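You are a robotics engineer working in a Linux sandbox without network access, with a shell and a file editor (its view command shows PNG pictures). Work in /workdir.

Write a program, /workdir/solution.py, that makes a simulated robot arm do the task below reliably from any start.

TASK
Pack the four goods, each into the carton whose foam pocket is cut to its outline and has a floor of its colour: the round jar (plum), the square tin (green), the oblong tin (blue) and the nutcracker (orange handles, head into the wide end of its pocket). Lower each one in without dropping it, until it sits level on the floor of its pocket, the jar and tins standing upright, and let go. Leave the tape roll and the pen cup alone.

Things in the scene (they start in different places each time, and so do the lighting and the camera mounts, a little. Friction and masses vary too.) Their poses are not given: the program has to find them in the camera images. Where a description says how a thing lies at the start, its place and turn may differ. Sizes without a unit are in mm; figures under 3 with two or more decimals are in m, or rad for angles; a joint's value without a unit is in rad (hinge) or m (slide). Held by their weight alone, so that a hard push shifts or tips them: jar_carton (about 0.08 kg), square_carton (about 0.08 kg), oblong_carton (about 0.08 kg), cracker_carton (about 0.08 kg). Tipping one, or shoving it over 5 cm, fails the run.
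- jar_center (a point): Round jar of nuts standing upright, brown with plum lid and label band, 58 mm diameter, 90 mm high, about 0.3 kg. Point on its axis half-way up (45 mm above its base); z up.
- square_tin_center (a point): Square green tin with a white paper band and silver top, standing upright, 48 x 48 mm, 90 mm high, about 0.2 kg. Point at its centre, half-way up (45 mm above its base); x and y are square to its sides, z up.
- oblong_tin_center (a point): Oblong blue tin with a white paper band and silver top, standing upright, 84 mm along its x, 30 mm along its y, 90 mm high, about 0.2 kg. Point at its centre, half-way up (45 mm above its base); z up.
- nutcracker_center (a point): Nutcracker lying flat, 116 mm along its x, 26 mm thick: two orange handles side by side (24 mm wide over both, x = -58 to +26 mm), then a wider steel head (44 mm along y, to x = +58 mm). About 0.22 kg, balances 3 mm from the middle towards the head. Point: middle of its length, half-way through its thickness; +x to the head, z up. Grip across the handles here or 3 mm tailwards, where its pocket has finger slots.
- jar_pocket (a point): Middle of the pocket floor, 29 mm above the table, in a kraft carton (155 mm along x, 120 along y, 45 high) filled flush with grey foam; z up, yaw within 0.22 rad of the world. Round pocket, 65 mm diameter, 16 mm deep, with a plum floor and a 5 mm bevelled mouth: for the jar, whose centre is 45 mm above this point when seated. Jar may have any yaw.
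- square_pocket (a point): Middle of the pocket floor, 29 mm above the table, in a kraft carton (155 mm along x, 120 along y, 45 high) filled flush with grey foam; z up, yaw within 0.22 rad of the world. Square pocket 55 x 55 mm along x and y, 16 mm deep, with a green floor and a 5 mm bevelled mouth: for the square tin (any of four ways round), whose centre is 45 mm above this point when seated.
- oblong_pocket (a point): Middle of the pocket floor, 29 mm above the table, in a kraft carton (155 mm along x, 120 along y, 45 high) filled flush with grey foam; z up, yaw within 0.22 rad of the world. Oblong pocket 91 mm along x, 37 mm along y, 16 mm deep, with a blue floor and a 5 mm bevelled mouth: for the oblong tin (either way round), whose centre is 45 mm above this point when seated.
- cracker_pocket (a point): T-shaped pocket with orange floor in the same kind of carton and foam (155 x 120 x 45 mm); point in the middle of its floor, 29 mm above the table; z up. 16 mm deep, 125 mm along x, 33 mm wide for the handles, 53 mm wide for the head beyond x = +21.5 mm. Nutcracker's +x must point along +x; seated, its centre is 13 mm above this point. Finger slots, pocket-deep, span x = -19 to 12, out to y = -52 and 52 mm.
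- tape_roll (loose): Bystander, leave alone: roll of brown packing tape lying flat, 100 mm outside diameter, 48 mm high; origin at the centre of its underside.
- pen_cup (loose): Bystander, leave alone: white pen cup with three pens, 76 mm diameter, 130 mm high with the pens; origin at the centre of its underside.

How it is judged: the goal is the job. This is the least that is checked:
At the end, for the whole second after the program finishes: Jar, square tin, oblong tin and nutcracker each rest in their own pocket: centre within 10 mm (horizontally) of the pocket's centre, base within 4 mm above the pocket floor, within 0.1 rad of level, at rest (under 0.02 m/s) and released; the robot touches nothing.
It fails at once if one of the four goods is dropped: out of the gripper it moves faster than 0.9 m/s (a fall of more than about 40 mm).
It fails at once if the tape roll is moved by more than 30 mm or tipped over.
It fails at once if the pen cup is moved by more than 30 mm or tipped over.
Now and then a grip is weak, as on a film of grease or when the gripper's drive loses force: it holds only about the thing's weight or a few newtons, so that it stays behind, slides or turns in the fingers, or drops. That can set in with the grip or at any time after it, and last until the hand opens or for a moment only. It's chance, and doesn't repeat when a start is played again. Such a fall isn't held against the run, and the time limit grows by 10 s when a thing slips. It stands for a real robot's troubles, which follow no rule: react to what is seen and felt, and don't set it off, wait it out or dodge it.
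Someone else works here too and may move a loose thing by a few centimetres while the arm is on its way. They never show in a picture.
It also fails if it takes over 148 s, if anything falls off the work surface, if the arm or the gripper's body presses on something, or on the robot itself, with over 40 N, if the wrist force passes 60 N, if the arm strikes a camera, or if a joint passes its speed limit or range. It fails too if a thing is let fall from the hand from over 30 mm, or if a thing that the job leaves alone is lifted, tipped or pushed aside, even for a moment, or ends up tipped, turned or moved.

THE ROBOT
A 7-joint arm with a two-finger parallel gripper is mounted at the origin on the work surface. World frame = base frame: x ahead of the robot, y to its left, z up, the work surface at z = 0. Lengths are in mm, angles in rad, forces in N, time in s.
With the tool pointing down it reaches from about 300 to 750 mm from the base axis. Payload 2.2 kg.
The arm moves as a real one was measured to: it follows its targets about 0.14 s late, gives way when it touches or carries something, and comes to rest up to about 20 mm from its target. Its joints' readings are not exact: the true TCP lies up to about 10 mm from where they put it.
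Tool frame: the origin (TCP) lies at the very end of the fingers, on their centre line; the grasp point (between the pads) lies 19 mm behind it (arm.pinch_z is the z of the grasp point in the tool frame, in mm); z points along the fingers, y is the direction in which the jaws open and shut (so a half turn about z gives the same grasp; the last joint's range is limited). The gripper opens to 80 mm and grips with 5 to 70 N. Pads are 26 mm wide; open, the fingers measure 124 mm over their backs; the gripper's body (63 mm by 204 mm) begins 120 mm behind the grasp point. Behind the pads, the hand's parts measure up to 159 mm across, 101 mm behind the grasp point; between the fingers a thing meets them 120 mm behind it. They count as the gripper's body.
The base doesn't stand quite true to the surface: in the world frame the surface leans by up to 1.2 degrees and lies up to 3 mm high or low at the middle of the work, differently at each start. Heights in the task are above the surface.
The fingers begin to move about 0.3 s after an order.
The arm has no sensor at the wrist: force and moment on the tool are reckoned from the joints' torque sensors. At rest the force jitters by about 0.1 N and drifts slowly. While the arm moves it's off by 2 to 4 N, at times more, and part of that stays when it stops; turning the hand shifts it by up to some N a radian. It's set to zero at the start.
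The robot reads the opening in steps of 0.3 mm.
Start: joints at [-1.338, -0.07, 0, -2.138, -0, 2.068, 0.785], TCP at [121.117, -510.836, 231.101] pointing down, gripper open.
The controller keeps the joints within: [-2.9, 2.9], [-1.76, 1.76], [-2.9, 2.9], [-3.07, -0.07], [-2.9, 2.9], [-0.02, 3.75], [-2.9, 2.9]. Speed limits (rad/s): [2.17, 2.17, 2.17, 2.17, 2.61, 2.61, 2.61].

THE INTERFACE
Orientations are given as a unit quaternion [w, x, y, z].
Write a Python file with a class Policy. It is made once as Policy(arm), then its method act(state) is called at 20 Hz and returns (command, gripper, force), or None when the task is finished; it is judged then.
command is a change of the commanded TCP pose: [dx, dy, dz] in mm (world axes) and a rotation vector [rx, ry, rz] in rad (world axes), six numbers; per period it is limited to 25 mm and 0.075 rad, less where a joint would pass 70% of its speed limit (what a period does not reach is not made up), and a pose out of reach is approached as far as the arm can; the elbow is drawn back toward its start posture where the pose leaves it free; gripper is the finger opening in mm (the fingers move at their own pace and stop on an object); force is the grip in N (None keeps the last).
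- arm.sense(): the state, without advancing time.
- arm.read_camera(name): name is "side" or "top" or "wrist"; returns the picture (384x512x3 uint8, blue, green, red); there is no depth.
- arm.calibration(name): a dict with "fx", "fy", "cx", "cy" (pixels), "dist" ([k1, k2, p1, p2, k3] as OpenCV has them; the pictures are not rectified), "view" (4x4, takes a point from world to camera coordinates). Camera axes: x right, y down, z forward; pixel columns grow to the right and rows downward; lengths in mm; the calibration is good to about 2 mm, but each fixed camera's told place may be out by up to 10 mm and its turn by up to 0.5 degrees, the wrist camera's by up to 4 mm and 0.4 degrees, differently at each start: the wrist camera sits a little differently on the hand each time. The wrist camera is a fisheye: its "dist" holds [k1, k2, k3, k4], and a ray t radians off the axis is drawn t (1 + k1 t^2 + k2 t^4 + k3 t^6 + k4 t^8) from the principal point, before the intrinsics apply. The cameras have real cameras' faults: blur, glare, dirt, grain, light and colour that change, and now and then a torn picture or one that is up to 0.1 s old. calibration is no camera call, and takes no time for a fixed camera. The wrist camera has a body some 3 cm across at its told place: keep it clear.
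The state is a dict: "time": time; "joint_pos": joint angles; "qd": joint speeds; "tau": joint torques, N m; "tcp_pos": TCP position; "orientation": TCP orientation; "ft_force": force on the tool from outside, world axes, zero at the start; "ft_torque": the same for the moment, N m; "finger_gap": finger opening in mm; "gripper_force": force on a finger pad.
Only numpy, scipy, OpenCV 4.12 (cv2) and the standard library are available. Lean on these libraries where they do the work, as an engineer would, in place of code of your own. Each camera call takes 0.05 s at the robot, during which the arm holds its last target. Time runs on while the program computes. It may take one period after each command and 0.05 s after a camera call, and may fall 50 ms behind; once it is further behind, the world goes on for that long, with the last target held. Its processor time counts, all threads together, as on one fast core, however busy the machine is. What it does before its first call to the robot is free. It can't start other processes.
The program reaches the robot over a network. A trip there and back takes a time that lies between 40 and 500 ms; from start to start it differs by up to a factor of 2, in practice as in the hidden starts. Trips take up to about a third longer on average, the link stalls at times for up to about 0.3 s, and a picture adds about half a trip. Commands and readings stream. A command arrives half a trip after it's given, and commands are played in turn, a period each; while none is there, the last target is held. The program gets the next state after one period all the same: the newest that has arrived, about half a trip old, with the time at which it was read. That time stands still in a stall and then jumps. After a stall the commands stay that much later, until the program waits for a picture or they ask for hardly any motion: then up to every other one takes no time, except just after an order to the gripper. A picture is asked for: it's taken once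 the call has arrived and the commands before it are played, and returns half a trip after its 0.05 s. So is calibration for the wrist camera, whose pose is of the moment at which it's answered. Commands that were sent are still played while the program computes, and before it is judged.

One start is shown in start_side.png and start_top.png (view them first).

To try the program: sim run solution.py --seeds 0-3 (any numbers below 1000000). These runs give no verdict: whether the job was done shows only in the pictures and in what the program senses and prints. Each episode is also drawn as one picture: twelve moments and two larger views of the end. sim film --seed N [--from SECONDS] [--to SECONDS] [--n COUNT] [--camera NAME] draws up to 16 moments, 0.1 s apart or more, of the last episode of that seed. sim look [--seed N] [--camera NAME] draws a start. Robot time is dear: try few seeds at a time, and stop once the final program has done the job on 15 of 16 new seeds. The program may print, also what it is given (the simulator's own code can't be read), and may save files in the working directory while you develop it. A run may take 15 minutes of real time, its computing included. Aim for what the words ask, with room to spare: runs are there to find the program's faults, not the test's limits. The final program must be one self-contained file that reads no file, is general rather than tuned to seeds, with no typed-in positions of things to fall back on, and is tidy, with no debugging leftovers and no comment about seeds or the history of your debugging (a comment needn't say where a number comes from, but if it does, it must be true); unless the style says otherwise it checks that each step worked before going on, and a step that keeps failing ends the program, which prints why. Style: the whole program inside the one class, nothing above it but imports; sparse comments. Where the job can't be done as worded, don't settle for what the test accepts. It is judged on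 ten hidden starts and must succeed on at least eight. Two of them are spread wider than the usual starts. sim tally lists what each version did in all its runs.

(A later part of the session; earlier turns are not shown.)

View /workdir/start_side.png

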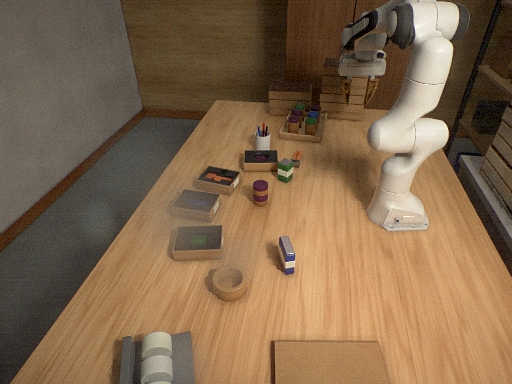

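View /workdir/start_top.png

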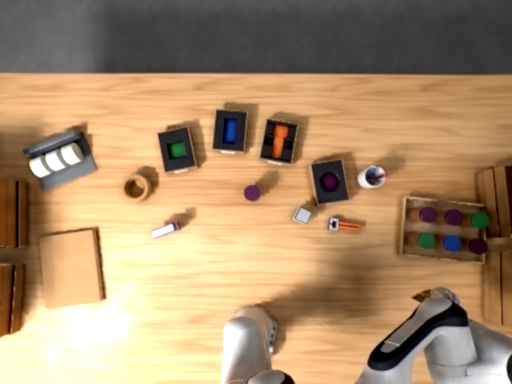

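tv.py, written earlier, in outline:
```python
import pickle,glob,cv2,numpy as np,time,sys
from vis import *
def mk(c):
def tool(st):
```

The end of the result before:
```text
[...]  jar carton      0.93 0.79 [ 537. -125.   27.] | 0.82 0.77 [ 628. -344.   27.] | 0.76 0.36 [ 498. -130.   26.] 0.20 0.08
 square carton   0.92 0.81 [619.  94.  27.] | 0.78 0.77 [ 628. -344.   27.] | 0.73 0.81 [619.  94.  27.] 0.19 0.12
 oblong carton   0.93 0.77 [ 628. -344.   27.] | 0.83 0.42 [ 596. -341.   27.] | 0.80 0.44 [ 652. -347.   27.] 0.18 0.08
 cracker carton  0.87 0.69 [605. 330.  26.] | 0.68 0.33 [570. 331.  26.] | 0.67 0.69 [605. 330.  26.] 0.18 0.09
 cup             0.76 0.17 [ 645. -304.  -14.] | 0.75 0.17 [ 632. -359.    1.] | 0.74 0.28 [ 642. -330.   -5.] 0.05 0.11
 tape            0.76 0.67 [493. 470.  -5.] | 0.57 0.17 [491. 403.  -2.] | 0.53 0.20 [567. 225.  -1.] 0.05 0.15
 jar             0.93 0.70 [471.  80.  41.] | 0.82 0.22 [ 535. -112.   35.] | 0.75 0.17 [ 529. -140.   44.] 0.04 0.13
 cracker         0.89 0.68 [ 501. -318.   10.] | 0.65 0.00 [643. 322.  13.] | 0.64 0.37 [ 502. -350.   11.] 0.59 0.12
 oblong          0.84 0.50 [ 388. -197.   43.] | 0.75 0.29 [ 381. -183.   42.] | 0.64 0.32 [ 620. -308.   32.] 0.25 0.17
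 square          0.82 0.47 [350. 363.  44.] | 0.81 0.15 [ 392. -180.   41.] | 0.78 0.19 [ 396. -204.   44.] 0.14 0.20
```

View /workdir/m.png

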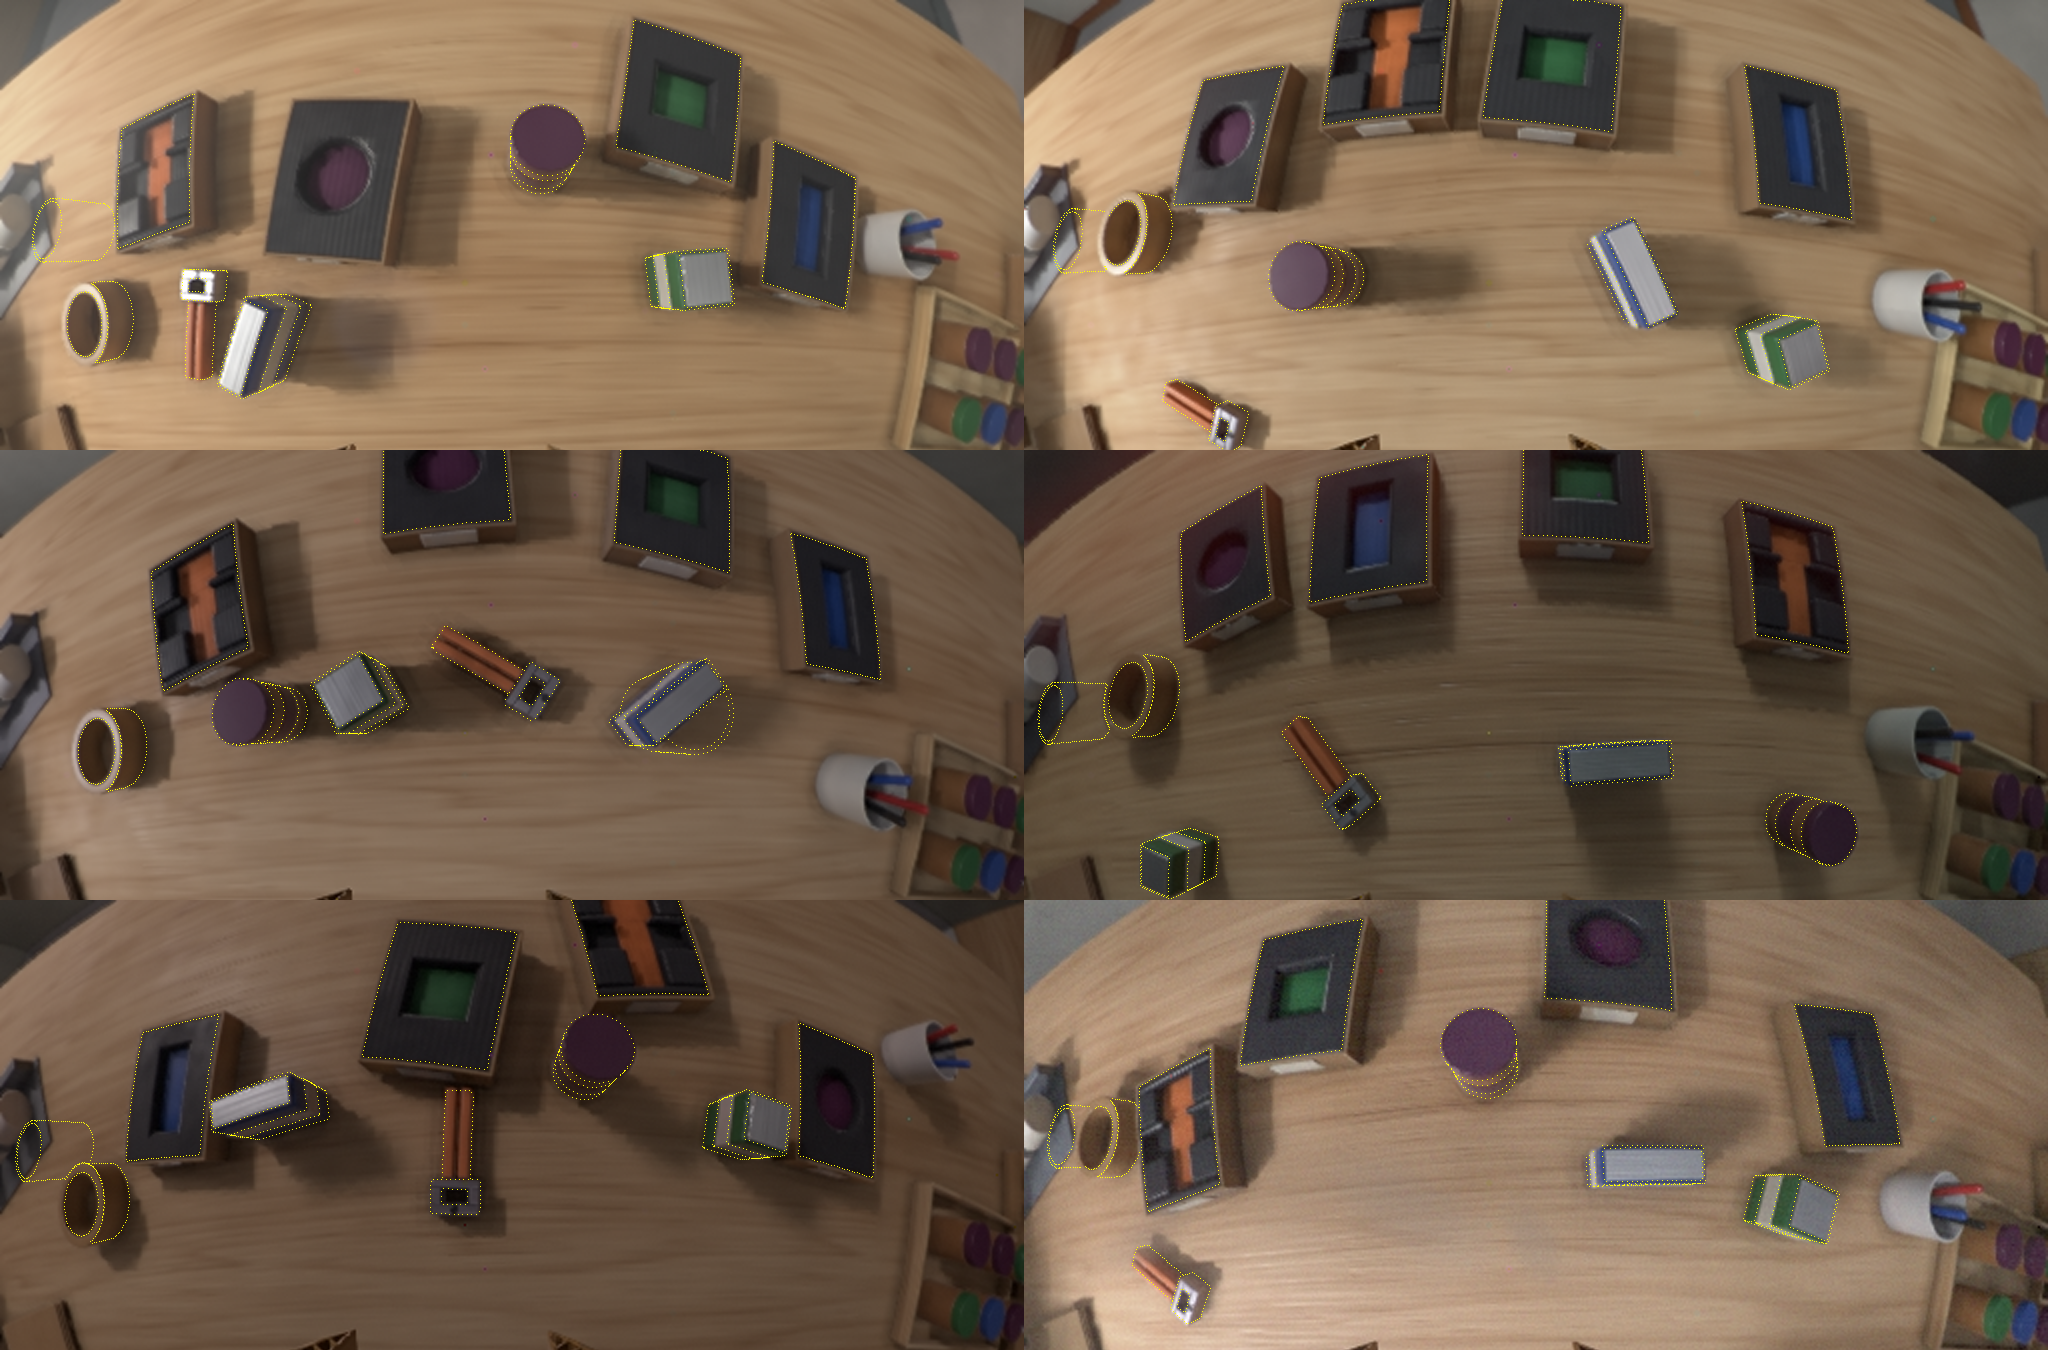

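```bash
cd /workdir; cat > t2.py <<'E'
from tv import *
res=pickle.load(open('res.pkl','rb'))
data=[]
for f,scene in res:
    shots=pickle.load(open(f,'rb'))[1]; p=mk(shots[0][2])
    V=[p.make_view(s[1],tool(s[3]),s[3]['finger_gap']) for s in shots[1:4]]
    scene.pop('cup'); data.append((p,V,scene))
for key,names,vals in [('b0',['square','oblong'],[-22,-20,-18,-16,-14]),('b1',['square','oblong'],[8,10,12,14,16]),('rim',['square','oblong'],[2,3,4,5,6]),
   ('j0',['jar'],[-26,-24,-22,-20,-18]),('j1',['jar'],[6,8,10,12,14]),('j2',['jar'],[27,29,31,33,35]),('jb',['jar'],[54,55,56,57,58]),('hw',['cracker'],[22,23,24,25]),('hh',['cracker'],[7,9,11,13]),('wall',['jar carton','square carton'],[4,5,6,7,8])]:
    sc=[]
    for v in vals:
        Policy.D[key]=v; q=[]
        for p,V,scene in data:
            p.build_models()
            for n in names: q.append(p.fit(n,scene[n],V,scene,(30,30,30,.02,.02,.3),(3,2))[1])
        sc.append(np.mean(q))
    Policy.D[key]=vals[int(np.argmax(sc))]; print(key,vals,np.round(sc,3)*100)
out=[]
for p,V,scene in data:
    c=p.search('cup',[p.frame()],V,scene,(300,-600),(400,300),1)
    im,s=p.dbg; out.append(np.vstack([np.clip(128+250*im[...,k],0,255) for k in range(3)])); 
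cv2.imwrite('m.png',cv2.resize(np.hstack(out),None,fx=1.6,fy=1.6))
cv2.imwrite('m2.png',cv2.resize(np.hstack([V[0]['picture'][:130,230:370] for p,V,s in data]),None,fx=2,fy=2))
E
OMP_NUM_THREADS=1 python3 t2.py
cat > t3.py <<'E'
from tv import *
shots=pickle.load(open(glob.glob('data/p3*')[0],'rb'))[1]; p=mk(shots[0][2])
ims=[cv2.imread(f'looks/wrist_{i}.png') for i in range(12)]
for f in sorted(glob.glob('data/p[23]_*')): ims.append(np.mean([s[1] for s in pickle.load(open(f,'rb'))[1][1:4]],0))
def lines(g,c0,c1,w):
    P=[];N=[]
    for s in (-1,1):
        for z in np.arange(3,46,2.):
            P+=[(w,s*(g+c0+c1*z),-z)];N+=[(0,s,0)]
            if s<0: P+=[(-w,s*g,-z)];N+=[(-1,0,0)]
            else: P+=[(w,s*g,-z)];N+=[(0,-1,0)]
    for x in np.arange(-11,12,1.5): P+=[(x,-g,0)];N+=[(0,.7,.7)]
    return np.array(P),np.array(N,float)
def cal(im,par):
    G=cv2.GaussianBlur(np.log(im.astype(np.float32).mean(2)+10),(0,0),.8); P,N=lines(*par)
    def cost(t):
        t=np.reshape(t,(-1,1,1,3))
        u=p.project(p.apply(p.mount,np.stack([P+N,P-N])[None]+t))
        v=ndimage.map_coordinates(G,[u[...,1],u[...,0]],order=1)
        return -np.tanh((v[:,0]-v[:,1])/.25).mean(1)
    g=np.mgrid[-6:6.1:1.5,-6:6.1:1.5,-6:6.1:2].reshape(3,-1).T
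    t=g[cost(g).argmin()]
    r=optimize.minimize(lambda t:cost(t)[0],t,method='Nelder-Mead',options=dict(initial_simplex=t+np.r_[np.zeros((1,3)),np.eye(3)],xatol=.05,fatol=1e-3))
    return r.x,-r.fun
def tot(x): return -np.mean([cal(i,(40.3,*x))[1] for i in ims[12:]])
r=optimize.minimize(tot,(1,.33,13),method='Nelder-Mead',options=dict(initial_simplex=[(1,.33,13),(2,.33,13),(1,.4,13),(1,.33,12)],maxfev=60));print(r.x,r.fun)
o=np.array([np.r_[cal(i,(40.3,*r.x))] for i in ims]);print(o,o[:12].mean(0),o[:12].std(0))
E
python3 t3.py
```

View /workdir/m.png

View /workdir/m2.png

```text
b0 [-22, -20, -18, -16, -14] [58.2 58.6 58.9 58.9 58.4]
b1 [8, 10, 12, 14, 16] [55.7 56.6 57.8 58.9 60. ]
rim [2, 3, 4, 5, 6] [59.9 60.4 60.  59.4 58.5]
j0 [-26, -24, -22, -20, -18] [64.1 65.3 66.  66.1 65.8]
j1 [6, 8, 10, 12, 14] [66.9 66.9 66.1 65.  63.6]
j2 [27, 29, 31, 33, 35] [63.7 65.6 66.9 67.7 67.8]
jb [54, 55, 56, 57, 58] [66.8 67.4 67.8 69.  65.4]
hw [22, 23, 24, 25] [61.7 62.5 62.9 63.1]
hh [7, 9, 11, 13] [62.2 63.1 63.1 62.7]
wall [4, 5, 6, 7, 8] [75.5 76.8 77.7 77.7 76.8]
[ 1.39  0.38 13.03] -0.8269794413021633
[[-1.52  2.01  0.16  0.76]
 [-0.32 -1.3  -3.28  0.86]
 [-2.11  1.36  2.27  0.69]
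 [ 0.85  0.95 -0.32  0.89]
 [ 1.47  0.98  4.13  0.88]
 [ 3.72  1.74  3.3   0.88]
 [ 0.7   2.05 -2.82  0.72]
 [ 0.43 -0.    0.27  0.8 ]
 [-0.03 -0.51 -0.07  0.84]
 [ 0.88  2.59 -0.1   0.73]
 [-1.44 -1.55  2.31  0.88]
 [-2.48  2.2   3.47  0.89]
 [-2.49  1.37  2.37  0.77]
 [ 1.09  1.    4.72  0.86]
 [ 1.15  1.29 -3.62  0.87]
 [-0.47 -0.73 -4.39  0.77]
 [ 3.97  2.4  -0.45  0.77]
 [ 0.11  2.06 -1.26  0.87]
 [-0.73 -0.71  1.6   0.87]] [0.01 0.88 0.78 0.82] [1.66 1.34 2.28 0.07]
[ WARN:0@15.326] global loadsave.cpp:1063 imwrite_ Unsupported depth image for selected encoder is fallbacked to CV_8U.
```

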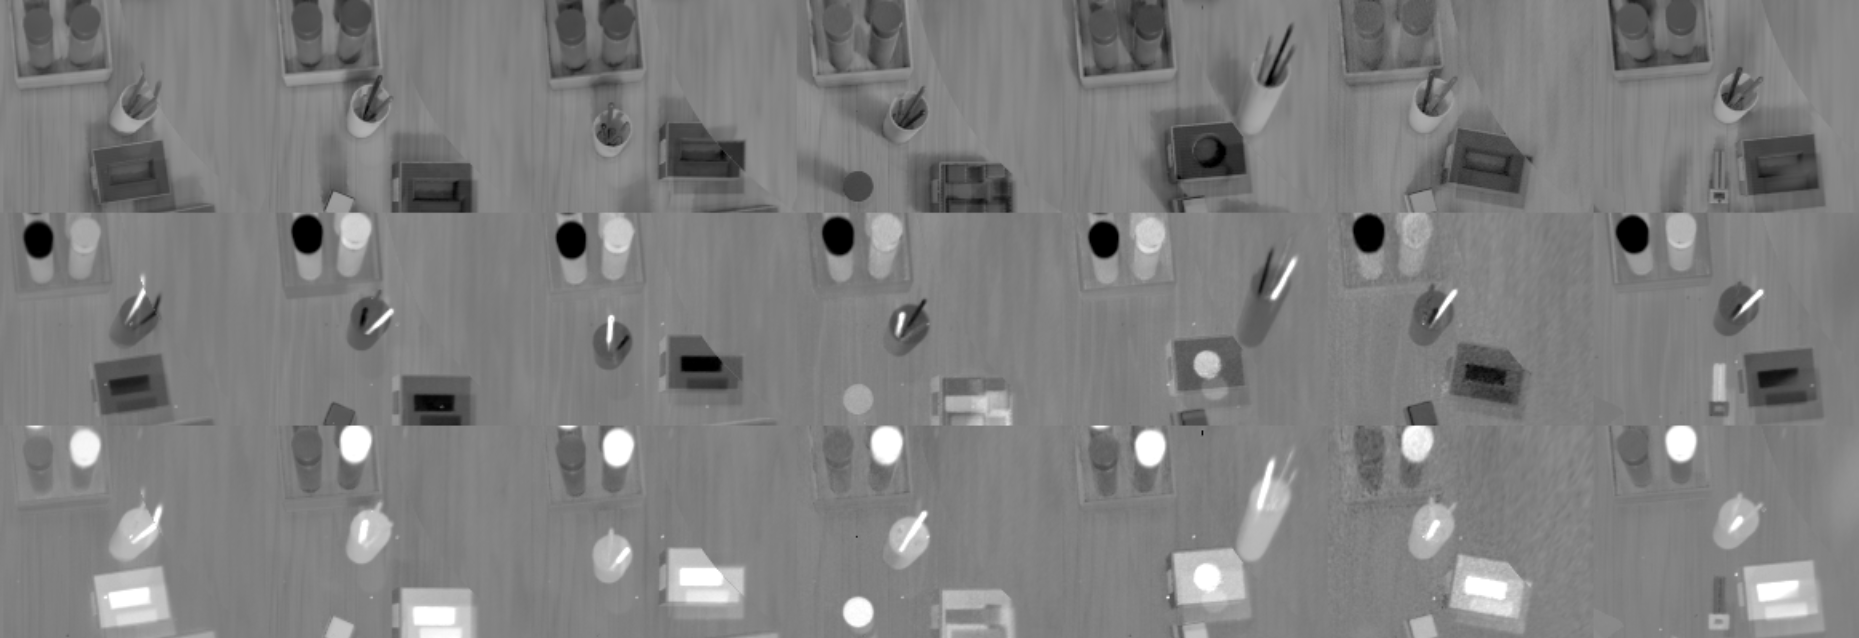

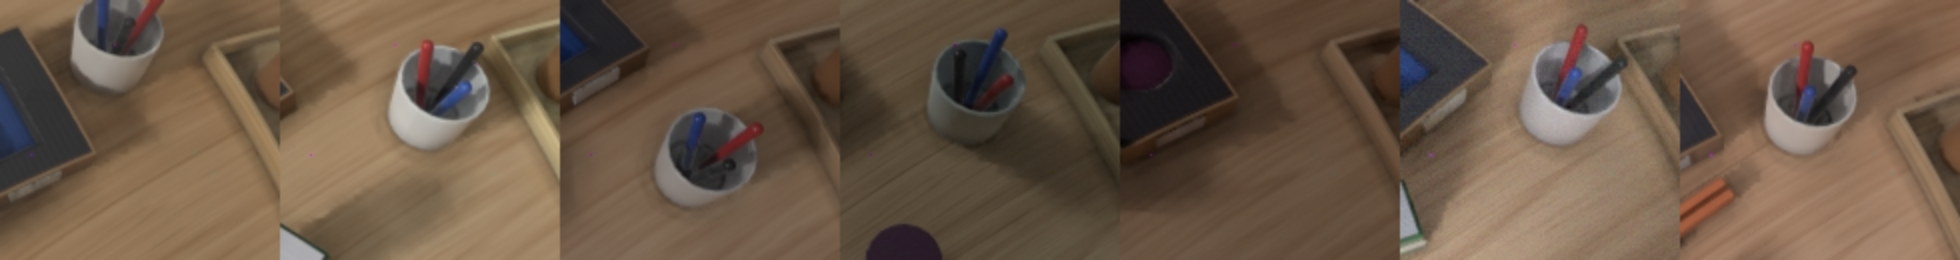

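```bash
cd /workdir; cat > t3.py <<'E'
from tv import *
shots=pickle.load(open(glob.glob('data/p3*')[0],'rb'))[1]; p=mk(shots[0][2])
ims=[cv2.imread(f'looks/wrist_{i}.png') for i in range(12)]
for f in sorted(glob.glob('data/p[23]_*')): ims.append(np.mean([s[1] for s in pickle.load(open(f,'rb'))[1][1:4]],0))
def lines(g,c0,c1,w):
    P=[];N=[]
    for s in (-1,1):
        for z in np.arange(3,46,2.):
            P+=[(w,s*(g+c0+c1*z),-z)];N+=[(0,s,0)]
            P+=[(-w,s*g,-z)];N+=[(0,-s*.7,0)]
        for x in np.arange(-11,12,1.5): P+=[(x,s*g,0)];N+=[(0,-s*.7,0)]
    return np.array(P),np.array(N,float)
def cal(im,par,k):
    g=np.log(im.astype(np.float32)+10)
    G=cv2.GaussianBlur(g.mean(2)+k*(g[...,0]-g[...,2]),(0,0),.8); P,N=lines(*par)
    def cost(t):
        t=np.reshape(t,(-1,1,1,3))
        u=p.project(p.apply(p.mount,np.stack([P+N,P-N])[None]+t))
        v=ndimage.map_coordinates(G,[u[...,1],u[...,0]],order=1)
        return -np.tanh((v[:,0]-v[:,1])/.3).mean(1)
    g=np.mgrid[-6:6.1:1.5,-6:6.1:1.5,-6:6.1:2].reshape(3,-1).T
    t=g[cost(g).argmin()]
    r=optimize.minimize(lambda t:cost(t)[0],t,method='Nelder-Mead',options=dict(initial_simplex=t+np.r_[np.zeros((1,3)),np.eye(3)],xatol=.05,fatol=1e-3))
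    return r.x,-r.fun
for k in (0,1.5,3):
  def tot(x): return -np.mean([cal(i,(40.3,*x),k)[1] for i in ims[12:]])
  r=optimize.minimize(tot,(1,.33,13),method='Nelder-Mead',options=dict(initial_simplex=[(1,.36,13),(2,.36,13),(1,.4,13),(1,.36,12)],maxfev=40));print(k,r.x,r.fun)
  o=np.array([np.r_[cal(i,(40.3,*r.x),k)] for i in ims]);print((o[12:]-o[[2,4,3,1,5,6,8]]).T[:3],o[12:].T,o[:12].mean(0),o[:12].std(0),sep='\n')
E
python3 t3.py
```

```text
0 [ 0.16  0.38 13.18] -0.5961943183626447
[[-0.7  -0.29 -0.43 -3.35 -1.03 -0.28  1.34]
 [-0.25  0.12 -0.11 -2.93 -0.8   0.31  1.51]
 [ 0.92 -0.29  0.76  9.97  2.69  0.5  -4.28]]
[[-1.79  2.15  1.31 -1.02  3.79  1.17  2.24]
 [ 1.85  1.92  1.39 -1.63  1.92  2.88  1.93]
 [ 0.76  0.83 -2.02 -0.08  2.41 -4.32 -6.94]
 [ 0.52  0.59  0.62  0.59  0.6   0.63  0.63]]
[ 1.13  1.8  -2.34  0.6 ]
[1.7  1.19 2.94 0.07]
1.5 [ 0.61  0.48 12.9 ] -0.7587906122207642
[[-0.14  0.03  0.07 -3.08 -1.03 -0.05  0.6 ]
 [ 0.19  0.31  0.23 -2.75 -0.73  0.44  0.95]
 [-0.65 -0.34 -1.01 10.58  3.59 -0.1  -3.07]]
[[-1.7   2.3   1.45 -1.51  3.67  0.86  1.07]
 [ 2.31  2.27  1.78 -1.65  2.05  2.95  1.3 ]
 [-0.74 -0.88 -3.69 -0.12  2.02 -4.63 -5.95]
 [ 0.67  0.75  0.76  0.78  0.79  0.77  0.79]]
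[ 0.75  1.81 -2.85  0.75]
[1.72 1.21 2.81 0.1 ]
3 [ 0.32  0.48 13.1 ] -0.8384960378919329
[[-0.18 -0.13  0.13 -3.22 -0.9  -0.03  0.47]
 [ 0.14  0.1   0.19 -3.11 -0.76  0.49  0.88]
 [-0.66  0.28 -1.93 11.99  3.64  0.11 -2.76]]
[[-1.73  2.22  1.56 -1.49  3.84  0.8   1.03]
 [ 2.27  2.13  1.82 -1.69  2.1   2.96  1.29]
 [-1.02 -1.12 -5.03 -0.16  1.09 -4.61 -6.32]
 [ 0.76  0.83  0.83  0.87  0.89  0.83  0.86]]
[ 0.81  1.87 -3.48  0.82]
[1.72 1.19 3.02 0.1 ]
```

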